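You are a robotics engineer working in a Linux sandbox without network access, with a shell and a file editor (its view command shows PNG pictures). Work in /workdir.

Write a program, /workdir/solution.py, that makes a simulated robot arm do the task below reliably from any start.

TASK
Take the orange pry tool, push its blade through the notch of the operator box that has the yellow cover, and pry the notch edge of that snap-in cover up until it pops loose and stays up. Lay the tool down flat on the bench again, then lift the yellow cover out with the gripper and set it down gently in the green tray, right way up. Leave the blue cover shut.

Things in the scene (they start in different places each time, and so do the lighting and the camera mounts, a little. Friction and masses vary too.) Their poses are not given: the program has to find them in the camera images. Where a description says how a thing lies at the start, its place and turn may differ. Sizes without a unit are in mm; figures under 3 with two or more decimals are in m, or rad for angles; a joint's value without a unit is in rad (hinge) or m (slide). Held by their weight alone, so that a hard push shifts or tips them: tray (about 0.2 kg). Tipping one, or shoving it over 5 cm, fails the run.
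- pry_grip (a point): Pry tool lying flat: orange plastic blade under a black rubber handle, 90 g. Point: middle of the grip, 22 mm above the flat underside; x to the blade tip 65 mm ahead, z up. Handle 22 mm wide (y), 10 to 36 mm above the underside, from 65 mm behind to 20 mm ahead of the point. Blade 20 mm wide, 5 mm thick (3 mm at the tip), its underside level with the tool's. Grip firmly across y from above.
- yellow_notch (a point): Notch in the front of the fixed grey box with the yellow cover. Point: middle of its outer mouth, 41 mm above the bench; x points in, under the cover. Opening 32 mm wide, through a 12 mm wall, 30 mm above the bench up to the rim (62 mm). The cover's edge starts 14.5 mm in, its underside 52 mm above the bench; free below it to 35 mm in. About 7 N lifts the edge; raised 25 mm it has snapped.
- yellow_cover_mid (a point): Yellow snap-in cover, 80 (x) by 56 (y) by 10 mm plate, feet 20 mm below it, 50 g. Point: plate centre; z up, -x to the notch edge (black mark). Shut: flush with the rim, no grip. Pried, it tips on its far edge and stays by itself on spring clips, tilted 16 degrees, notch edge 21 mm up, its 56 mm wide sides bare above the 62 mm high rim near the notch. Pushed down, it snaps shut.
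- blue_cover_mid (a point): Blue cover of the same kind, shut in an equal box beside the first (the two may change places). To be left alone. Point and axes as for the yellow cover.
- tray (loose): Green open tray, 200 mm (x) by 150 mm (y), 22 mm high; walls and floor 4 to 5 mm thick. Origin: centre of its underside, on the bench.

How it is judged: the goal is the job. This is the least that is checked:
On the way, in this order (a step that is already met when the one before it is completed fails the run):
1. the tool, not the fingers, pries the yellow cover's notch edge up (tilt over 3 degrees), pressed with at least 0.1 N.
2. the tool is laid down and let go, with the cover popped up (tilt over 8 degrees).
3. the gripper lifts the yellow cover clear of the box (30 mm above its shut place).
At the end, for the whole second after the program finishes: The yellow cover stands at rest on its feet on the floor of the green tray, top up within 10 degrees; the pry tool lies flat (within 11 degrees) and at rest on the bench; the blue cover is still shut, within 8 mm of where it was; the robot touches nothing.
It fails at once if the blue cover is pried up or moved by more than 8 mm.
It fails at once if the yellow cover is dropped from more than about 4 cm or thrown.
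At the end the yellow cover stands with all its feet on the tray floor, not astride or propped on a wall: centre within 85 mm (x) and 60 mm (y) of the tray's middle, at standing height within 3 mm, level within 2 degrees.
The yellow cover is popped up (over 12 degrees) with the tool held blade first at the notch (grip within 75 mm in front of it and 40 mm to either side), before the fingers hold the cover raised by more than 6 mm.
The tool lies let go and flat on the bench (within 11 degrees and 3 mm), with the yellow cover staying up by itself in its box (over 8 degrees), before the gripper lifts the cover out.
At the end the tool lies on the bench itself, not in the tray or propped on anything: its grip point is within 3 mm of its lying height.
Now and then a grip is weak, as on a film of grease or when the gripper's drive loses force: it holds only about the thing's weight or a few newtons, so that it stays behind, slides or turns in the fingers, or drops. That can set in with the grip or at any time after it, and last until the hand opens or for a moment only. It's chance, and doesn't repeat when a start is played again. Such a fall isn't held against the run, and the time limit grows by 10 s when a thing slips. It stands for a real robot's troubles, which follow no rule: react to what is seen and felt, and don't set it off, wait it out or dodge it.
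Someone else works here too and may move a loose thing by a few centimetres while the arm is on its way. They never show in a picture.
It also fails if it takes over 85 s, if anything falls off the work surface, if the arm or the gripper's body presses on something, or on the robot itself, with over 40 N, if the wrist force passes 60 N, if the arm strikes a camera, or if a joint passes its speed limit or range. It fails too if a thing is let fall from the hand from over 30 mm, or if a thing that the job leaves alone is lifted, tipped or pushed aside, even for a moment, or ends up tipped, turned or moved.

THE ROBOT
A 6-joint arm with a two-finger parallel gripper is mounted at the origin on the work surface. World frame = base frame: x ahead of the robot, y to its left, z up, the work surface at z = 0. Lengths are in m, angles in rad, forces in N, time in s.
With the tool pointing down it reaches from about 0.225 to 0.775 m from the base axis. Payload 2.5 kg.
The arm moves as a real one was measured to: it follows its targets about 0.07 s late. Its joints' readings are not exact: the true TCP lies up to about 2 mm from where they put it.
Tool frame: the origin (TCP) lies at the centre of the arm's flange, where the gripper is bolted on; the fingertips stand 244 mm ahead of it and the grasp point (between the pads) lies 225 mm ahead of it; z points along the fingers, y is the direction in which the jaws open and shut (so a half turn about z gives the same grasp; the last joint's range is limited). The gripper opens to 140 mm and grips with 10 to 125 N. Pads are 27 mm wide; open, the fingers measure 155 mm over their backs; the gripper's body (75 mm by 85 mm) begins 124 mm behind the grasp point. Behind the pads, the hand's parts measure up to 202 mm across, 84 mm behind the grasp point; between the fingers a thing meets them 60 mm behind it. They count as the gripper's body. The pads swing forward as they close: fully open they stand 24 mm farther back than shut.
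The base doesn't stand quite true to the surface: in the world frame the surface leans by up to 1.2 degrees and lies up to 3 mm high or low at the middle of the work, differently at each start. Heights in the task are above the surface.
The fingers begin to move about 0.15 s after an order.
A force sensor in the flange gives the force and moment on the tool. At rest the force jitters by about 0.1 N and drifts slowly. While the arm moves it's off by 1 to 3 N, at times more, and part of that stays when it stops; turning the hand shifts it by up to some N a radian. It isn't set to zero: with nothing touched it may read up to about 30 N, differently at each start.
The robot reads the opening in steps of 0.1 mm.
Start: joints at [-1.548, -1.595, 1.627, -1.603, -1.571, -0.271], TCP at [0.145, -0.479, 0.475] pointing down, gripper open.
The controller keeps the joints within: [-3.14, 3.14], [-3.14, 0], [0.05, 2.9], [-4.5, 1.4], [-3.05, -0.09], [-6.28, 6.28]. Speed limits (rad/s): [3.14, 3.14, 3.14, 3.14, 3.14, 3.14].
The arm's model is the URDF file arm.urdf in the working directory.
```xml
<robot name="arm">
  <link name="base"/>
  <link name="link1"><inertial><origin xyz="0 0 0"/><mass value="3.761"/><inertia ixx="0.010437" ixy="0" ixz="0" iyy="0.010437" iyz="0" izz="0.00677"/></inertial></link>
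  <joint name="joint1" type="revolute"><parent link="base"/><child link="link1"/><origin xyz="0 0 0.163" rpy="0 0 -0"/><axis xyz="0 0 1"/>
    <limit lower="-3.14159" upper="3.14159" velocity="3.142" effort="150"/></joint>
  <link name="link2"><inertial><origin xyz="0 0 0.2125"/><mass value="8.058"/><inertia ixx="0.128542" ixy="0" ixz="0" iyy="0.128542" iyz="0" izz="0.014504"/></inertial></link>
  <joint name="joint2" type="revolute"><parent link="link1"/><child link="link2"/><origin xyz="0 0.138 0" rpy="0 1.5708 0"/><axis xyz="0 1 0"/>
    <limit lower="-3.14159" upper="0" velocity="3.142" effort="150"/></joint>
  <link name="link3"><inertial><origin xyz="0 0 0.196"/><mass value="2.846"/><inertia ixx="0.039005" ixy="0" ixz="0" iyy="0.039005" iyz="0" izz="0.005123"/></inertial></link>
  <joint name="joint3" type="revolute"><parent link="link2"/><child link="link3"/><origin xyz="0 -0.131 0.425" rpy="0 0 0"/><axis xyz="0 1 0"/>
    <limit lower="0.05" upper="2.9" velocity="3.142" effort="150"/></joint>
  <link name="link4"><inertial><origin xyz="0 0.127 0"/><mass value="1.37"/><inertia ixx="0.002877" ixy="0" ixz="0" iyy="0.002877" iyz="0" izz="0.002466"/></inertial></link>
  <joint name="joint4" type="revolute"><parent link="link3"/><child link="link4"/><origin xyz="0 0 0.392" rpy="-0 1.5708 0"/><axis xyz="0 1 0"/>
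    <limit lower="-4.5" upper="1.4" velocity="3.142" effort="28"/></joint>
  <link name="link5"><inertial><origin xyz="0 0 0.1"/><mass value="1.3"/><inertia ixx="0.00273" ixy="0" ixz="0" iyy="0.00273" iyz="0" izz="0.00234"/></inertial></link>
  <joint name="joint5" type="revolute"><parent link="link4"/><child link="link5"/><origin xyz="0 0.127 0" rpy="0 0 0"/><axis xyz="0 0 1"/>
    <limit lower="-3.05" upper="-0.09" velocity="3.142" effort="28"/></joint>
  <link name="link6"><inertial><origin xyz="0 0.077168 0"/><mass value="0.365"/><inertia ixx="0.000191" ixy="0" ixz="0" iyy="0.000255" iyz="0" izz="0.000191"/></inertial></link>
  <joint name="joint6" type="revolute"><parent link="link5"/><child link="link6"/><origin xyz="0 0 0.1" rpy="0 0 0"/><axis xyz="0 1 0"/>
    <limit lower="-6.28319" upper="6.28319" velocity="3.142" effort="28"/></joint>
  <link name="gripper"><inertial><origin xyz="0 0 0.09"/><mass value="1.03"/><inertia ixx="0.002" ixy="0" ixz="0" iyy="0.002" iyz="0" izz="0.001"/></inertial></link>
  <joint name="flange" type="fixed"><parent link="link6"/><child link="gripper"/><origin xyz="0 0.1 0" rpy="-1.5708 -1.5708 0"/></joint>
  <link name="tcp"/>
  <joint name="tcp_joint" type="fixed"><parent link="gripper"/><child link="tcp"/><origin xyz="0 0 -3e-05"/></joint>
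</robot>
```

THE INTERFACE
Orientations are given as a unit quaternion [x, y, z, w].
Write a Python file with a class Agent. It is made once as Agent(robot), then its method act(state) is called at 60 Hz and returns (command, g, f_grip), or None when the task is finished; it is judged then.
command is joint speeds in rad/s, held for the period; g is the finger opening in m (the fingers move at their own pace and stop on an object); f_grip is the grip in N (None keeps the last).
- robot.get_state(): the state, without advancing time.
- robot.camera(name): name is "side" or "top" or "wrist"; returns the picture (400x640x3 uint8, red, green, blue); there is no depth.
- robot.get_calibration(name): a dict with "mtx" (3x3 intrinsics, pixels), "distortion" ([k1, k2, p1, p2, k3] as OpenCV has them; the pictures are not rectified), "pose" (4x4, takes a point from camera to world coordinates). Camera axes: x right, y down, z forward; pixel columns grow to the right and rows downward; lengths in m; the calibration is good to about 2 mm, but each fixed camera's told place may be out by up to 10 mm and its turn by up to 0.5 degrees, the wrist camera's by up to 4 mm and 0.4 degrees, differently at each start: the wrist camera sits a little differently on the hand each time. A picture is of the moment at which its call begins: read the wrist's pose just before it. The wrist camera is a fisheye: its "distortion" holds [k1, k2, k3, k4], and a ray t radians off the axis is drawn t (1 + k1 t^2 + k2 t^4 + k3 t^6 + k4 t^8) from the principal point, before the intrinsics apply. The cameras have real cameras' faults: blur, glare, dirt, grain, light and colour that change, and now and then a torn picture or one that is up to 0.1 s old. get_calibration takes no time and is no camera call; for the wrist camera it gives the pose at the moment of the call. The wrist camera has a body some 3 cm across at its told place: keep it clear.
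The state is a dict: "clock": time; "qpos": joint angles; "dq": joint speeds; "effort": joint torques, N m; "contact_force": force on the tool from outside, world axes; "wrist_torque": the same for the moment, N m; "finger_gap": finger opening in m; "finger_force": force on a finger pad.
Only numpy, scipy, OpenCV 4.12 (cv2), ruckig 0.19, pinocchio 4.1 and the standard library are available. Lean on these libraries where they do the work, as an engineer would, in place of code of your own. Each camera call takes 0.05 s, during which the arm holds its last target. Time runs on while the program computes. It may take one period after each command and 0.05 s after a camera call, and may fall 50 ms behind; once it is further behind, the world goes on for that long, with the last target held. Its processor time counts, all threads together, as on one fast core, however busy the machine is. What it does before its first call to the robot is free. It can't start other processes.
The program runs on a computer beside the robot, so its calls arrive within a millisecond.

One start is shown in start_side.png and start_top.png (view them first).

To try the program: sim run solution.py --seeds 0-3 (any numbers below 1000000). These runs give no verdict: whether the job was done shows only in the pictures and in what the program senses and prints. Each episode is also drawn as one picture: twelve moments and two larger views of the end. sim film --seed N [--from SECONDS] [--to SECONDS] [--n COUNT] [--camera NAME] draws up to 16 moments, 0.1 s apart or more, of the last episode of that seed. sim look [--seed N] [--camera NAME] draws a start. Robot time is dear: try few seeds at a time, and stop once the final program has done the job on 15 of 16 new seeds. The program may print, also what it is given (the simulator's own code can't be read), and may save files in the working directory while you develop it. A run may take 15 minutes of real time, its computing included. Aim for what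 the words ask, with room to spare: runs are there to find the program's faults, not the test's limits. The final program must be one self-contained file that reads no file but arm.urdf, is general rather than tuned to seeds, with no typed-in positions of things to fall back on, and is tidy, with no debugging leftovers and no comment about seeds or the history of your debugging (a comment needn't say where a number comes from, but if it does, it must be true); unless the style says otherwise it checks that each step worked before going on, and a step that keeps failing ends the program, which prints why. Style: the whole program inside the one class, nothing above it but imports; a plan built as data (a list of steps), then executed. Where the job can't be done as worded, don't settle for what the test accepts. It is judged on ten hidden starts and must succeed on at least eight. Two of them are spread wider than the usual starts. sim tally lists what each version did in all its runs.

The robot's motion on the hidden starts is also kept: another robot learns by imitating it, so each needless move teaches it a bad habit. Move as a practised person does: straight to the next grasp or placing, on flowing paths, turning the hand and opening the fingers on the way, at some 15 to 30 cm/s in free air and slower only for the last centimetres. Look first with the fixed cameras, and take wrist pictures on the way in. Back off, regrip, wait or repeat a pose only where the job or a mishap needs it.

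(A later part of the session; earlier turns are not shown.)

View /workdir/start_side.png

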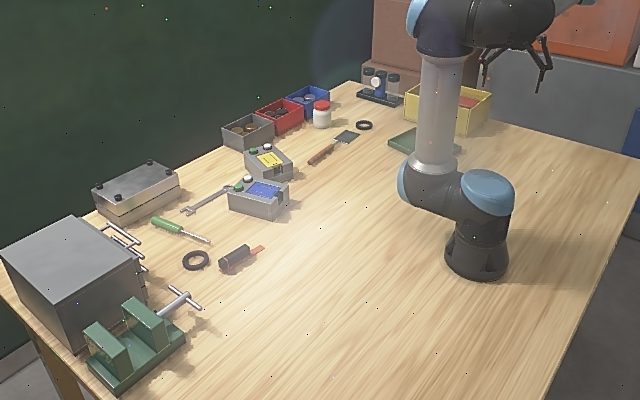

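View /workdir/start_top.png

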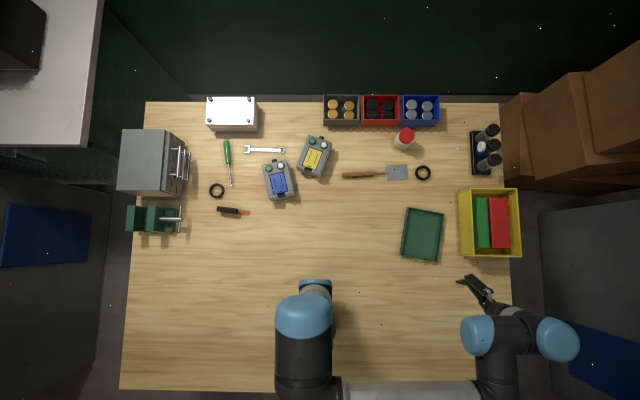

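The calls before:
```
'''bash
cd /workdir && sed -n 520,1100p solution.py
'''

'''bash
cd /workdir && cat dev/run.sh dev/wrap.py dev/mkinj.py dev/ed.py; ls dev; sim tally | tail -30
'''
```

```text
            path.append(path[-1][-1] + u * (enter - path[-1][-1]))
            number += [i] * len(u)
            if i + 1 < len(legs):
                leave = knots[i + 1] + ways[i + 1] * corners[i + 1] * share[i + 1]
                path.append((1 - u) ** 2 * enter + 2 * u * (1 - u) * knots[i + 1] + u ** 2 * leave)
                number += [i] * (len(u) // 2) + [i + 1] * (len(u) // 2)
        path = np.vstack(path)
        arc = np.r_[0, np.cumsum(np.linalg.norm(np.diff(path, axis=0), axis=1) + 1e-12)]
        s, ds = np.linspace(0, arc[-1], max(8, int(arc[-1] / .001)), retstep=True)
        path = np.stack([np.interp(s, arc, column) for column in path.T], 1)
        number = np.interp(s, arc, number).round().astype(int)

        bend = np.linalg.norm(np.gradient(np.gradient(path, ds, axis=0), ds, axis=0), axis=1)
        square = np.minimum(np.array([leg.speed for leg in legs])[number] ** 2, 1.1 / (bend + 1e-6))
        square[[0, -1]] = 0
        ramp = 2 * .7 * s
        square = np.minimum(np.minimum.accumulate(square - ramp) + ramp,
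                            np.minimum.accumulate((square + ramp)[::-1])[::-1] - ramp)
        speed = np.sqrt(square.clip(0))
        time = np.r_[0, np.cumsum(2 * ds / (speed[1:] + speed[:-1] + 1e-9))]
        ticks = np.arange(-5, time[-1] / self.DT + 6) * self.DT
        along = gaussian_filter1d(np.interp(ticks, time, s), 2.5, mode="nearest", truncate=2)
        points = np.stack([np.interp(along, s, column) for column in path.T], 1)
        return points / self.METRIC, np.interp(along, s, number).round().astype(int), s[-1] - along

    def _travel(self, legs, aim=None, watch=None, looks=(), gate=0., opening=None, to_touch=False):
        """Follows a route, bending it towards `aim()` as pictures refine the goal.

        `watch` gets a wrist picture at each of the distances `looks` from the end, and the hand
        comes no nearer than `gate` until it has answered True to the last of them. With
        `to_touch`, contact on the last leg ends the move and True is returned.
        """
        points, number, left = self._trajectory(legs)
        end = len(points) - 1
        looks = sorted({max(12, int(np.argmax(left <= d))) for d in looks})
        gate_tick = int(np.argmax(left <= gate))

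        # Six axes carry the offset from the planned route and a seventh counts its periods.
        follower, now, out = ruckig.Ruckig(7, self.DT / 2), ruckig.InputParameter(7), ruckig.OutputParameter(7)
        now.synchronization = ruckig.Synchronization.No
        now.max_velocity = [*.12 / self.METRIC, 60]
        now.max_acceleration = [*.5 / self.METRIC, 300]
        now.max_jerk = [*4 / self.METRIC, 6000]
        now.current_velocity = [0] * 6 + [60]
        offset, tick, settled, trouble, stop = np.zeros(6), 0, not looks, None, end + 30
        last_look, halted, shooting = -np.inf, 0, False
        rest = np.mean(self.forces, axis=0)

        while True:
            # The arm's target stands still for three periods during a picture; running ahead
            # by half of that before it, and catching up after it, keeps the hand's speed even.
            half_periods = 2
            if shooting:
                shooting, half_periods, last_look = False, 5, self.state["clock"]
                looks = [look for look in looks if look > tick + 6]
                try:
                    settled = watch(self._wrist_view())
                except RuntimeError as error:
                    trouble, stop = error, tick + 10
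                if aim:
                    offset = self._coords(aim()) - points[-1]
                    offset[3] = (offset[3] + np.pi) % (2 * np.pi) - np.pi
            elif not trouble and (tick >= looks[0] - 2 if looks else
                                  not settled and self.state["clock"] > last_look + .15):
                shooting, half_periods = True, 5

            error = np.abs((offset - now.current_position[:6]) * self.METRIC).max()
            cleared = not gate or settled and not looks and error < .003 or tick > gate_tick + 1
            now.target_position = [*offset, min(stop, end + 30 if cleared else gate_tick)]
            for _ in range(half_periods):
                follower.update(now, out)
                out.pass_to_input(now)
            tick = min(now.current_position[6], end)
            i = min(int(tick), end - 1)
            self.target = points[i] + (tick - i) * (points[i + 1] - points[i]) + now.current_position[:6]
            if opening and self.target[2] > .075:
                self.gap = opening
            yield

            limit = legs[number[max(0, i - 4)]].force
            if not limit:
                rest = rest + .1 * (self.forces[-1] - rest)
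            jolted = self.state["clock"] < last_look + .15
            if np.linalg.norm(self.forces[-1] - rest) > (limit or 20) + 10 * jolted:
                here = self._coords(self._hand(self.state["qpos"]))
                here[3] += 2 * np.pi * round((self.target[3] - here[3]) / (2 * np.pi))
                self.target = here
                yield
                if to_touch and limit:
                    return True
                raise RuntimeError("the hand met something")
            if self.held and self.state["finger_gap"] < self.WIDTH[self.held] - .011:
                self.at[self.held] = self._hand(self.state["qpos"]) @ self.in_hand
                trouble, stop = RuntimeError(f"the {self.held} slipped out of the fingers"), tick + 10
                self.lost, self.held = self.held, None
            standing = abs(now.current_velocity[6]) < 1
            halted += standing
            if trouble and (standing or tick >= end):
                raise trouble
            if halted > 70:
                raise RuntimeError("the wrist camera does not show the goal")
            if tick >= end and error < 2e-4:
                return False

    def _hand(self, joints):
        pin.framesForwardKinematics(self.arm, self.arm_data, np.asarray(joints))
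        return self.arm_data.oMf[self.tcp_id].homogeneous @ np.linalg.inv(self.tcp_in_hand)

    def _solve(self, hand):
        """Damped inverse kinematics from the joints last commanded."""
        goal, joints = hand @ self.tcp_in_hand, self.joints
        for _ in range(3):
            tcp = self._hand(joints) @ self.tcp_in_hand
            error = np.r_[goal[:3, 3] - tcp[:3, 3], pin.log3(goal[:3, :3] @ tcp[:3, :3].T)]
            jac = pin.computeFrameJacobian(self.arm, self.arm_data, joints, self.tcp_id, pin.LOCAL_WORLD_ALIGNED)
            joints = joints + jac.T @ np.linalg.solve(jac @ jac.T + 1e-4 * np.eye(6), error)
        return joints.clip(self.arm.lowerPositionLimit + .05, self.arm.upperPositionLimit - .05)

    @staticmethod
    def _pose(x=0., y=0., z=0., yaw=0., pitch=0., roll=0.):
        return pin.SE3(pin.rpy.rpyToMatrix(roll, pitch, yaw), np.array([x, y, z], float)).homogeneous

    @staticmethod
    def _coords(pose):
        return np.r_[pose[:3, 3], pin.rpy.matrixToRpy(pose[:3, :3])[::-1]]

    @staticmethod
    def _apply(pose, points):
        return points @ pose[:3, :3].T + pose[:3, 3]

    # ------------------------------------------------------------------ finding things

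    def _calibrate_wrist(self):
        """Corrects the wrist camera's told mount so that the open pads appear where they are."""
        hand = self._hand(self.robot.get_state()["qpos"])
        calibration = self.robot.get_calibration("wrist")
        view = self._view(self.robot.camera("wrist"), calibration, True)
        support, seen = self._fit([view], self.models["pads"], hand, [.003] * 3 + [.004] * 3, (9, 6, 4, 3))
        self.mount = np.linalg.inv(seen if support > .6 else hand) @ view.pose

    def _find_on_bench(self, name, views):
        """Searches the arm's whole reach in the first view and ranks the candidates in all."""
        model, ranked = self.models[name], []
        z, cell = dict(tool=(.022, .007), cover=(.025, .007), tray=(0, .016)).get(name, (0, .01))
        turns = np.arange(0, np.pi if name == "tray" else 2 * np.pi, np.pi / 10)
        for _, guess in self._search(views[0], model, self._pose(.35, 0, z), .58, turns, cell, 8, overhead=True):
            if not .2 < np.hypot(*guess[:2, 3]) < .82 or len(ranked) >= 4 * len(views):
                continue
            for pose in (guess, guess @ self._pose(-.04, yaw=np.pi))[:len(views)]:
                score, pose = self._search(views[0], model, pose, .018, np.arange(-2, 3) * .08, cell / 2)[0]
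                score += sum(self._search(v, model, pose, .035, [0], cell / 2)[0][0] for v in views[1:])
                ranked.append((score / len(views), pose))
        score, pose = max(ranked, key=lambda r: r[0], default=(0, None))
        self.note = sorted(round(r[0], 2) for r in ranked)[::-1]
        if score < .45:
            raise RuntimeError(f"the fixed cameras do not show the {name}")
        return self._fit(views[:1], model, pose, (.01, .01, 1e-4, .1, 1e-4, 1e-4), (2, 2))[1]

    def _find_fallen(self, name, views):
        """Searches wrist pictures for a thing in each way it may have come to rest; score and pose."""
        model, ranked, view = self.models[name], [], views[-1]
        x, y = self.at[name][:2, 3]
        if name == "tool":
            lies = [(.022, 0, 0), (.065, 0, 0), (.011, 0, np.pi / 2), (.011, 0, -np.pi / 2), (.014, 0, np.pi)]
            slack = (.01, .01, .004, .1, .02, .02)
        else:
            lies = [(.027, 0, 0), (.045, 0, 0), (.067, .28, 0), (.087, 0, 0), (.007, 0, np.pi)]
            slack = (.01, .01, .004 * len(views), .1, .1 * len(views), .1 * len(views))
        for z, pitch, roll in lies:
            guess = self._pose(x, y, self.at["yellow"][2, 3] + z, self.target[3], pitch, roll)
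            for _, pose in self._search(view, model, guess, .12, np.arange(-12, 12) * np.pi / 12, .005, 2):
                for radius in (.015, .006):
                    if name == "tool" and not roll:
                        pose = self._tool_at_rest(pose)
                    _, pose = self._search(view, model, pose, radius, np.arange(-2, 3) * .06, .003)[0]
                    support, pose = self._fit(views, model, pose, slack, (8, 5, 3))
                score = np.mean([self._search(v, model, pose, 0, [0], .002)[0][0] for v in views])
                if roll and pose[2, 3] > self.at["yellow"][2, 3] + .018:
                    continue
                ranked.append((score + support / 2 - .02 * bool(roll), score, support, pose))
        ranked.sort(key=lambda r: -r[0])
        self.note = ["\n        %.2f %.2f %s" % (r[1], r[2], (self._coords(r[3]) * ([1e3] * 3 + [57.3] * 3)).round()) for r in ranked[:4]]
        score, _, _, pose = ranked[0]
        if name == "cover" and pose[:2, 0] @ self.at["yellow"][:2, 0] < 0:
            pose = pose @ self._pose(yaw=np.pi)
        place = self._coords(pose)
        square = np.round(place[4:] / (np.pi / 2)) * np.pi / 2
        return score, self._pose(*place[:4], *np.where(np.abs(place[4:] - square) < .1, square, place[4:]))

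    def _tool_at_rest(self, tool):
        """The upright tool's height and pitch where it lies: on the bench, a box or the notch's sill."""
        x, y, _, yaw, pitch, _ = self._coords(tool)
        along = np.linspace(-.065, .065, 66) * np.cos(pitch) - .022 * np.sin(pitch)
        line = (x, y) + np.outer(along, (np.cos(yaw), np.sin(yaw)))
        bench = self.at["yellow"][2, 3]
        floor = self._floor(line) - bench
        depth, across = ((line - self.at["yellow"][:2, 3]) @ self.at["yellow"][:2, :2]).T
        floor[(floor > 0) & (depth < .045) & (np.abs(across) < .018)] = .03
        rear, front = np.ix_(along < -.012, along >= -.012)
        slopes = (floor[front] - floor[rear]) / (along[front] - along[rear])
        under_weight = floor[rear] + slopes * (-.012 - along[rear])
        slope = slopes.flat[under_weight.argmax()]
        z = bench + under_weight.max() + .012 * slope + .022 * np.hypot(1, slope)
        return self._pose(x, y, z, yaw, -np.arctan(slope))

    def _map_clutter(self, view):
        """Distance from each patch of the bench to anything that stands out from the wood."""
        cell, middle = .005, np.array([.4, 0])
        patch = self._rectify(view, self._pose(*middle, .01), .6, cell, view.hidden)
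        patch = cv2.GaussianBlur(patch[..., :3], (0, 0), .8)
        wood = cv2.resize(patch, None, fx=.2, fy=.2, interpolation=cv2.INTER_AREA)
        wood = cv2.resize(cv2.medianBlur(wood, 5), patch.shape[:2])
        contrast = np.linalg.norm(patch - wood, axis=2) / (wood[..., 0] + 5)
        taken = np.uint8(contrast > max(.2, 3.5 * np.median(contrast)))
        taken = cv2.medianBlur(taken, 3)
        corner = middle - cell * len(patch) / 2
        cells = np.stack(np.meshgrid(*[np.arange(len(patch)) + .5] * 2), -1).reshape(-1, 2) * cell + corner
        for name, reach in (("tool", .03), ("yellow", .02), ("blue", .02)):
            taken.ravel()[self._room(cells, [name]) < reach] = 0
        return SimpleNamespace(room=cell * cv2.distanceTransform(1 - taken, cv2.DIST_L2, 3), cell=cell, corner=corner)

    def _track(self, name, view, fixes):
        """Updates a thing's place from a wrist picture; True once two pictures agree on it.

        A single fix that contradicts agreed ones may come from a late or torn picture, so it
        waits for the next to bear it out.
        """
        model, known = self.models[name], self._coords(self.at[name])
        radius, turns, cell, depth = dict(tool=(.07, 3, .004, .01), yellow=(.035, 1, .004, .01),
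                                          cover=(.03, 1, .003, .001), tray=(.08, 3, .007, .01))[name]
        score, pose = self._search(view, model, self.at[name], radius, np.arange(-turns, turns + 1) * .12, cell)[0]
        support, pose = self._fit([view], model, pose, (.01, .01, depth, .1, .01, .01))
        self.note = (score, support, self._coords(pose))
        if score < .35 or support < .55:
            return False
        fix = self._coords(pose)[:4]
        fix[3] = known[3] + (fix[3] - known[3] + np.pi) % (2 * np.pi) - np.pi
        tolerance = np.array([.004, .004, .006, .05]) * (2 if name == "tray" else 1)
        alike = [f for f, _ in fixes if (np.abs(f - fix) < tolerance).all()] + [fix]
        agreed = len(alike) > 1
        if agreed or not any(was_agreed for _, was_agreed in fixes):
            best = np.average(alike, axis=0, weights=2. ** np.arange(len(alike)))
            self.at[name] = self._pose(*best, *known[4:])
        fixes.append((fix, agreed))
        return agreed

    # ------------------------------------------------------------------ pictures

    def _view(self, image, calibration, fisheye):
        """A picture in opponent colours, with its camera and its exposure as judged from the wood."""
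        wood = np.percentile(image[120:250:5, 180:460:5].reshape(-1, 3), 65, axis=0)
        gain = np.float32(wood / self.WOOD)
        gain[wood > 235] = gain.max()
        image = cv2.transform(cv2.GaussianBlur(np.float32(image), (0, 0), .7), self.OPPONENT)
        return SimpleNamespace(image=image, gain=gain, mtx=np.array(calibration["mtx"]), pose=np.array(calibration["pose"]),
                               distortion=np.array(calibration["distortion"], float), fisheye=fisheye,
                               hidden=np.zeros(image.shape[:2], np.uint8), masks={}, hand=None)

    def _colours(self, view, model):
        return np.minimum(model.colours * view.gain, 255) @ self.OPPONENT.T

    def _fixed_view(self, name, count):
        image = np.mean([self.robot.camera(name) for _ in range(count)], axis=0, dtype=np.float32)
        return self._view(image, self.robot.get_calibration(name), False)

    def _wrist_view(self):
        """A wrist picture, with the pixels that the hand hides marked."""
        state = self.robot.get_state()
        view = self._view(self.robot.camera("wrist"), self.robot.get_calibration("wrist"), True)
        view.hand = self._hand(state["qpos"])
        view.pose = view.hand @ self.mount
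        half = 500 * state["finger_gap"]
        tip = 81 - np.sqrt(100 ** 2 - (half - 5) ** 2)
        pad = [(15, y, tip + z) for y in (half - 1.5, half + 9) for z in (0, 65)]
        links = [(15, half + 1, tip + 62), (15, half + 30, tip + 58), (15, half + 45, tip + 85),
                 (20, 5, 150), (20, 80, 150)]
        body = [(15, 0, 133), (15, 48, 133), (38, 0, 165), (38, 48, 165)]
        for part, side in product((pad, links, body), (1, -1)):
            corners = np.r_[np.multiply(part, (1, side, 1)), np.multiply(part, (-1, side, 1))] / 1000
            self._paint(view.hidden, self._project(view, view.hand, corners))
        if self.held:
            self._hide(view, self.held, view.hand @ self.in_hand)
        if self.held != "cover":
            self._hide(view, "cover", self.at["cover"], only="tool")
        return view

    def _hide(self, view, name, pose, only=None):
        """Marks a thing as standing in front of the others, or of `only`."""
        others = [only] if only else [other for other in self.models if other != name]
        mask = self._mask(view, self.models[others[0]]).copy()
        for part in self.models[name].box + (-.003, .003):
            self._paint(mask, self._project(view, pose, np.array(list(product(*part)))))
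        view.masks.update(dict.fromkeys(others, mask))

    @staticmethod
    def _mask(view, model):
        return view.masks.get(model.name, view.hidden)

    @staticmethod
    def _paint(mask, pixels):
        cv2.fillConvexPoly(mask, cv2.convexHull(pixels.round().astype(np.int32)), 1)

    def _project(self, view, pose, points):
        points = self._apply(np.linalg.inv(view.pose) @ pose, points)
        flat = points[:, :2] / np.maximum(points[:, 2:], 1e-3)
        if view.fisheye:
            return cv2.fisheye.distortPoints(flat[None], view.mtx, view.distortion)[0]
        flat /= np.maximum(1, np.linalg.norm(flat, axis=1, keepdims=True) / (1 if view.distortion.any() else 2))
        rays = np.c_[flat, np.ones(len(flat))]
        return cv2.projectPoints(rays, np.zeros(3), np.zeros(3), view.mtx, view.distortion)[0][:, 0]

    def _rectify(self, view, frame, half, cell, hidden):
        """The picture resampled on a frame's xy plane, columns along x; a fourth channel is 1 where seen."""
        n = int(half / cell / 4 + 1)
        ticks = (np.arange(2 * n + 2) - n - .5) * 4 * cell
        grid = np.stack(np.meshgrid(ticks, ticks, 0), -1).reshape(-1, 3)
        pixels = np.float32(self._project(view, frame, grid)).reshape(len(ticks), -1, 2)
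        pixels = cv2.resize(pixels, None, fx=4, fy=4)[4:-4, 4:-4]
        patch = cv2.remap(view.image, pixels, None, cv2.INTER_LINEAR, borderMode=cv2.BORDER_REPLICATE)
        return np.dstack([patch, 1 - cv2.remap(hidden, pixels, None, cv2.INTER_NEAREST, borderValue=1)])

    @staticmethod
    def _correlate(patch, drawing, masked):
        """Normalised correlation of a drawing with a patch; if `masked`, over the seen pixels only."""
        if not masked:
            return cv2.matchTemplate(patch[..., :3].copy(), drawing, cv2.TM_CCOEFF_NORMED)
        rows, cols = drawing.shape[:2]
        seen = patch[..., 3].copy()
        image = patch[..., :3] * seen[..., None]

        def total(values):
            sums = cv2.integral(values)
            return sums[rows:, cols:] - sums[:-rows, cols:] - sums[rows:, :-cols] + sums[:-rows, :-cols]

        count, image_sum = total(seen) + 1e-3, total(image)
        drawn = cv2.split(np.dstack([drawing, (drawing ** 2).sum(2)]))
        drawn = np.dstack([cv2.matchTemplate(seen, channel, cv2.TM_CCORR) for channel in drawn])
        both = cv2.matchTemplate(image, drawing, cv2.TM_CCORR) - (image_sum * drawn[..., :3]).sum(2) / count
        image_spread = (total(image * patch[..., :3]) - image_sum ** 2 / count[..., None]).sum(2)
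        drawn_spread = drawn[..., 3] - (drawn[..., :3] ** 2).sum(2) / count
        scores = both / np.sqrt((image_spread.clip(0) + count) * (drawn_spread.clip(0) + count))
        return scores * np.minimum(1, 4 * count / (rows * cols))

    def _search(self, view, model, pose, radius, turns, cell, count=1, overhead=False):
        """Slides and turns a drawing of the model over the picture; the best (score, pose) pairs."""
        frame = self._pose(*self._apply(pose, model.middle), np.arctan2(pose[1, 0], pose[0, 0]))
        nx, ny = (model.half / cell).round().astype(int)
        grid = np.meshgrid(*((np.arange(4 * n) - 2 * n + .5) * cell / 2 for n in (nx, ny)), 0)
        eye = frame[:3, 3] + (0, 0, 9) if overhead else view.pose[:3, 3]
        to_model = np.linalg.inv(pose)
        part = self._hit(model, self._apply(to_model, eye), self._apply(to_model @ frame, np.stack(grid, -1).reshape(-1, 3)))
        drawing = self._colours(view, model)[part].reshape(4 * ny, -1, 3)
        drawing = cv2.resize(drawing, (2 * nx, 2 * ny), interpolation=cv2.INTER_AREA)
        drawing = cv2.GaussianBlur(drawing, (0, 0), .6) * model.weights
        patch = self._rectify(view, frame, radius + np.hypot(*model.half), cell, self._mask(view, model))
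        patch[..., :3] *= model.weights
        centre, n = (len(patch) - 1) / 2, int(radius / cell)
        found = []
        for turn in turns:
            spin = cv2.getRotationMatrix2D((centre, centre), np.degrees(turn), 1)
            spin[:, 2] += np.array([nx, ny]) + n - .5 - centre
            turned = cv2.warpAffine(patch, spin, (2 * (nx + n), 2 * (ny + n)), borderMode=cv2.BORDER_REFLECT)
            scores = self._correlate(turned, drawing, view.fisheye)
            for _ in range(min(count, 3)):
                _, score, _, at = cv2.minMaxLoc(scores)
                cv2.circle(scores, at, int(.04 / cell), -1, -1)
                found.append((score, frame @ self._pose(yaw=turn) @ self._pose(*(np.array(at) - n) * cell)))
        best = []
        for score, place in sorted(found, key=lambda f: -f[0]):
            if len(best) < count and all(np.linalg.norm((place - other)[:2, 3]) > .05 for _, other in best):
                best.append((score, place))
        return [(score, place @ np.linalg.inv(frame) @ pose) for score, place in best]

    def _fit(self, views, model, pose, slack, spans=(6, 4, 3)):
        """Fits the model's outline to the pictures' edges; the share that fits, and the pose.

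        `slack` is how far each of the pose's coordinates is expected to be out. A seventh unknown
        is the bloom, in pixels, by which bright areas grow into dark ones.
        """
        slack, delta, start = np.r_[slack, .2], np.zeros(7), pose
        for span in spans:
            offset, jac = np.zeros(0), np.zeros((0, 7))
            for view in views:
                point, pixel, normal, contrast = self._outline(view, model, pose)
                if len(point) < 20:
                    return 0., pose
                bloom = -np.sign(contrast[:, 0])
                moved = [self._project(view, start @ self._pose(*delta[:6] + d), point) for d in 1e-4 * np.eye(6)]
                offset = np.r_[offset, self._edge_offsets(view, pixel, normal, contrast, span) - delta[6] * bloom]
                jac = np.r_[jac, np.c_[((moved - pixel) * normal).sum(2).T / 1e-4, bloom]]
            step = np.zeros(7)
            for scale in np.geomspace(span, 1, 6):
                weighted = jac.T / (1 + ((offset - jac @ step) / scale) ** 2) ** 2
                step = np.linalg.solve(weighted @ jac + np.diag(slack ** -2), weighted @ offset - delta / slack ** 2)
            delta += step
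            pose = start @ self._pose(*delta[:6])
        return float(np.mean(np.abs(offset - jac @ step) < .9)), pose

    def _outline(self, view, model, pose):
        """The visible outline: model points, pixels, outward normals and the colour step across."""
        eye = self._apply(np.linalg.inv(pose), view.pose[:3, 3])
        ray = model.point - eye
        rim = (ray * model.face_a).sum(1) * (ray * model.face_b).sum(1) < 0
        point, tangent = model.point[rim], model.tangent[rim]
        out = np.cross(ray[rim], tangent)
        out *= (np.sign((out * (model.face_a + model.face_b)[rim]).sum(1)) / np.linalg.norm(out, axis=1))[:, None]
        inner, outer = self._hit(model, eye, point - 3e-4 * out), self._hit(model, eye, point + 3e-4 * out)
        colours = self._colours(view, model)
        contrast = colours[outer] - colours[inner]
        pixel = self._project(view, pose, point)
        normal = (self._project(view, pose, point + 1e-3 * tangent) - pixel)[:, ::-1] * (1, -1)
        outward = np.sign((normal * (self._project(view, pose, point + 1e-3 * out) - pixel)).sum(1))
        normal *= (outward / (np.linalg.norm(normal, axis=1) + 1e-9))[:, None]
        keep = (inner == model.owner[rim]) & contrast.any(1) & (np.abs(pixel - (320, 200)) < (314, 194)).all(1)
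        keep[keep] = self._mask(view, model)[tuple(pixel[keep].astype(int).T[::-1])] == 0
        return point[keep], pixel[keep], normal[keep], contrast[keep]

    @staticmethod
    def _edge_offsets(view, pixel, normal, contrast, span):
        """How far along each normal, in pixels, the expected colour step is steepest."""
        steps = np.arange(-span - .5, span + .6, .5)
        line = pixel[:, None] + steps[:, None] * normal[:, None]
        beside = (normal[:, ::-1] * (1, -1))[:, None]
        profile = sum(cv2.remap(view.image, np.float32(line + k * beside), None, cv2.INTER_LINEAR) for k in (-1, 0, 1))
        profile = np.einsum("nsc,nc->ns", profile, contrast)
        slope = profile[:, 2:] - profile[:, :-2]
        peak = slope.argmax(1).clip(1, slope.shape[1] - 2)
        a, b, c = (slope[np.arange(len(peak)), peak + k] for k in (-1, 0, 1))
        return steps[peak + 1] + .5 * ((a - c) / np.minimum(2 * (a - 2 * b + c), -1e-6)).clip(-1, 1)

    @staticmethod
    def _hit(model, eye, points):
        """The part that the ray from the eye through each point meets first, or -1."""
        rays = (points - eye).T + 1e-9
        near, far = -np.inf, np.inf
        for axis in range(3):
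            a, b = (model.box[:, axis].T - eye[axis])[..., None] / rays[axis]
            near, far = np.maximum(near, np.minimum(a, b)), np.minimum(far, np.maximum(a, b))
        near[near > far] = np.inf
        return np.where(np.isfinite(near.min(0)), near.argmin(0), -1)

    # ------------------------------------------------------------------ shapes

    def _build_models(self):
        """Each part is a block: its x, y and z ranges in mm, its colour, its outline's point spacing."""
        def plate(colour, x, z):
            return [(x - 39.7, x + 39.7, -27.7, 27.7, z - 5, z + 5, colour, 4),
                    (x - 20, x + 29.5, 13.3, 14.7, z + 5, z + 5.1, self.DARK, 0),
                    (x - 20, x + 29.5, -14.7, -13.3, z + 5, z + 5.1, self.DARK, 0),
                    (x - 36.4, x - 33.1, -8, 8, z + 5, z + 5.1, self.DARK, 4)]

        box = [(0, 143.5, -52, 52, 0, 61.7, self.GREY, 0),
               (0, 143.5, -52, 52, 61.7, 61.8, self.GREY, 5),
               (0, 12, -16, 16, 61.8, 61.9, (70, 70, 72), 0),
               (12, 97, -30, 30, 61.8, 61.9, self.DARK, 0),
               (111, 131, 15, 35, 61.8, 74, (70, 150, 90), 0),
               (111, 131, -35, -15, 61.8, 74, (230, 230, 230), 0)]
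        tool = [(-64, 40, -10, 10, -22, -17, self.ORANGE, 3),
                (40, 65, -10, 10, -22, -19, self.ORANGE, 2),
                (-63.7, 19.5, -10.6, 10.6, -7, 13, self.DARK, 3),
                (-53.4, -49.7, -8, 8, 14, 14.1, self.ORANGE, 3)]
        pads = [(-13.1, 13.1, *y, *z, self.DARK, spacing) for y in ((70, 76.7), (-76.7, -70))
                for z, spacing in (((7.5, 40), 2), ((40, 75), 0))]
        return {model.name: model for model in (
            self._model("tool", tool, 0, .018),
            self._model("yellow", box + plate(self.YELLOW, 54.5, 57), .062, .012),
            self._model("blue", box + plate(self.BLUE, 54.5, 57), .062, .012),
            self._model("cover", plate(self.YELLOW, 0, 0), .005, .012, self.GREY, (.2, .5, 1)),
            self._model("tray", [(-100, 100, -75, 75, 0, 22, self.GREEN, 8)], .02, .025),
            self._model("pads", pads, 0, 0))}

    def _model(self, name, parts, level, margin, ground=WOOD, weights=(1, 1, 1)):
        """Samples the blocks' edges.

        Drawings are made at height `level` with a `margin` of `ground` around them, and are
        matched with `weights` on brightness, red against green and yellow against blue.
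        """
        box = np.array([part[:6] for part in parts], float).reshape(-1, 3, 2) / 1000
        colours = np.float32([part[6] for part in parts] + [ground])
        rows, axes = [], np.eye(3)
        for k, (along, a, b), i, j in product(range(len(parts)), ((0, 1, 2), (1, 2, 0), (2, 0, 1)), (0, 1), (0, 1)):
            count = int(1000 * np.ptp(box[k, along]) / parts[k][7]) if parts[k][7] else 0
            for place in np.linspace(*box[k, along], 2 * count + 1)[1::2]:
                point = place * axes[along] + box[k, a, i] * axes[a] + box[k, b, j] * axes[b]
                rows.append((point, axes[along], (2 * i - 1) * axes[a], (2 * j - 1) * axes[b], np.full(3, k)))
        point, tangent, face_a, face_b, owner = np.array(rows).transpose(1, 0, 2)
        low, high = box[:, :2, 0].min(0), box[:, :2, 1].max(0)
        return SimpleNamespace(name=name, box=box, colours=colours, point=point, tangent=tangent, face_a=face_a,
                               face_b=face_b, owner=owner[:, 0].astype(int), middle=np.r_[(low + high) / 2, level],
                               half=(high - low) / 2 + margin, weights=np.float32(weights))
```

```text
#!/bin/bash
# usage: run.sh seeds [inject file]
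cd /workdir; cat solution.py dev/wrap.py $2 > dev_run.py
sim run dev_run.py --seeds $1 | tee /tmp/last.txt
python3 - <<'P'
import re,os
seed=None
for l in open('/tmp/last.txt'):
    m=re.match(r'seed (\d+):',l)
    if m: seed=m[1]
    m=re.search(r'data/runs/(\d+)',l)
    if m:
        for e in('pkl','txt'):
            d=f'data/runs/s{seed}.{e}'
            if os.path.lexists(d): os.remove(d)
            os.symlink(f'{m[1]}.{e}',d)
P


import pickle as _pk, time as _tm, os as _os
_Base = Agent
class _Rob:
    def __init__(s, r, a): s.r, s.a = r, a
    def get_state(s): return s.r.get_state()
    def get_calibration(s, n): return s.r.get_calibration(n)
    def camera(s, n):
        st = s.r.get_state(); c = s.r.get_calibration(n); im = s.r.camera(n); a = s.a
        a.pics.append(dict(cam=n, st=st, cal=c, im=im, step=a.stepname, held=a.held, in_hand=a.in_hand, at=dict(a.at), mount=a.mount)); return im
class Agent(_Base):
    def __init__(s, robot):
        s.pics, s.log, s.stepname, s.note, s.lines = [], [], '', None, []
        _Base.__init__(s, _Rob(robot, s))
        for st in s.plan: st.run = s._named(st.name, st.run)
    def say(s, *a):
        np.set_printoptions(precision=1, suppress=True, linewidth=200)
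        def f(x):
            if isinstance(x, np.ndarray) and x.shape == (4, 4): x = s._coords(x)
            if isinstance(x, np.ndarray) and x.shape == (6,): return str(x * np.array([1e3] * 3 + [57.3] * 3))
            if isinstance(x, (tuple, list)): return ' '.join(f(y) for y in x)
            return '%.2f' % x if isinstance(x, float) else str(x)
        s.lines.append('%5.2f %s' % (s.state['clock'], f(a)))
    def _named(s, name, run):
        def go():
            s.stepname = name; s.say('==', name)
            try: yield from run()
            except RuntimeError as e: s.say('!!', str(e)); raise
        return go
    def act(s, st):
        try: r = _Base.act(s, st)
        except Exception:
            import traceback; print(traceback.format_exc()); r = None
        r = s.inject(r)
        s.log.append(dict(st, target=s.target.copy(), hand=s._hand(st['qpos']), step=s.stepname, cmd=None if r is None else r[0]))
        if r is None:
            if s.mount is not None: s.robot.camera('wrist'); s.robot.camera('side'); s.robot.camera('top')
            name = 'data/runs/%d' % _tm.time_ns()
            _pk.dump((s.log, s.pics), open(name + '.pkl', 'wb')); open(name + '.txt', 'w').write('\n'.join(s.lines) + '\n'); print(name)
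        return r
    def inject(s, r): return r
def _noted(name):
    def f(s, *a, **k):
        s.note = None; t = _tm.process_time(); r = 'raised'
        try:
            r = getattr(_Base, name)(s, *a, **k); return r
        finally:
            v = np.linalg.norm(s.log[-1]['hand'][:3, 3] - s.log[-2]['hand'][:3, 3]) / (s.log[-1]['clock'] - s.log[-2]['clock']) if len(s.log) > 2 else 0.
            s.say(' ', name, [x for x in a if isinstance(x, str)], s.note, '->', r, '| pic %d z%.0f v%.0f %.0fms' % (len(s.pics) - 1, s.target[2] * 1e3, v * 100, 1e3 * (_tm.process_time() - t)))
    setattr(Agent, name, f)
for _n in '_track _check_held _check_cover_tilt _check_lies _find_on_bench _free_spot _gauge_held _find_fallen'.split():
    if hasattr(_Base, _n): _noted(_n)
# mkinj.py step delay duration gap_extra [step delay duration gap_extra ...] : one fault per episode, picked by tool position hash or list
import sys
print('''
_F=%s
def _inject(s, r):
    if r is None or not s.at: return r
    if not hasattr(s,'_f'):
        s._f=_F[int(abs(s.at['blue'][1,3])*1e5)%%len(_F)]; s._t0=None; s.say('FAULT',str(s._f)); print('FAULT',s._f)
    step,delay,dur,extra=s._f
    if s._t0 is None and step in s.stepname: s._t0=s.state['clock']; s._w=s.WIDTH[s.held]
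    if s._t0 is not None and 0<=s.state['clock']-s._t0-delay<dur: return r[0], s._w+extra, r[2]
    return r
Agent.inject=_inject
'''%sys.argv[1])
s=open('solution.py').read()
def rep(a,b):
    global s
    assert s.count(a)==1,(s.count(a),a)
    s=s.replace(a,b)
def between(a,b,new):
    global s
    i=s.index(a);j=s.index(b,i);s=s[:i]+new+s[j:]
def save(): open('solution.py','w').write(s)
an1.py
an2.py
ed.py
k.py
mkinj.py
pbase.py
pics.py
plot.py
probe0.py
probe1.py
probe2.py
replay.py
run.sh
t_24.py
t_dims.py
t_fall.py
t_h.py
t_h2.py
t_ortho.py
t_res.py
t_top.py
t_traj.py
t_trk.py
t_w.py
t_w2.py
t_w3.py
t_z.py
vis.py
wrap.py
version 1, dev/probe0.py: 2 runs, on seeds 0-1; peak wrist force 0 N, highest fall 0 mm, largest shift of a thing to be left alone 0 mm
version 2, dev/probe1.py: 1 runs, on seeds 0; peak wrist force 43 N, highest fall 0 mm, largest shift of a thing to be left alone 0 mm
version 3, dev/probe2.py: 1 runs, on seeds 0; peak wrist force 41 N, highest fall 0 mm, largest shift of a thing to be left alone 0 mm
version 4, dev_run.py: 13 runs, on seeds 0-12; peak wrist force 13 N, highest fall 1 mm, largest shift of a thing to be left alone 0 mm
version 5, dev_run.py: 8 runs, on seeds 13-20; peak wrist force 14 N, highest fall 62 mm, largest shift of a thing to be left alone 0 mm
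version 6, dev_run.py: 2 runs, on seeds 19-20; peak wrist force 15 N, highest fall 8 mm, largest shift of a thing to be left alone 0 mm
version 7, dev_run.py: 1 runs, on seeds 11; peak wrist force 10 N, highest fall 0 mm, largest shift of a thing to be left alone 0 mm
version 8, dev_run.py: 8 runs, on seeds 21-28; peak wrist force 57 N, highest fall 77 mm, largest shift of a thing to be left alone 11 mm
version 9, dev_run.py: 5 runs, on seeds 22-26; peak wrist force 26 N, highest fall 72 mm, largest shift of a thing to be left alone 0 mm
The program as it stands hasn't run.
```

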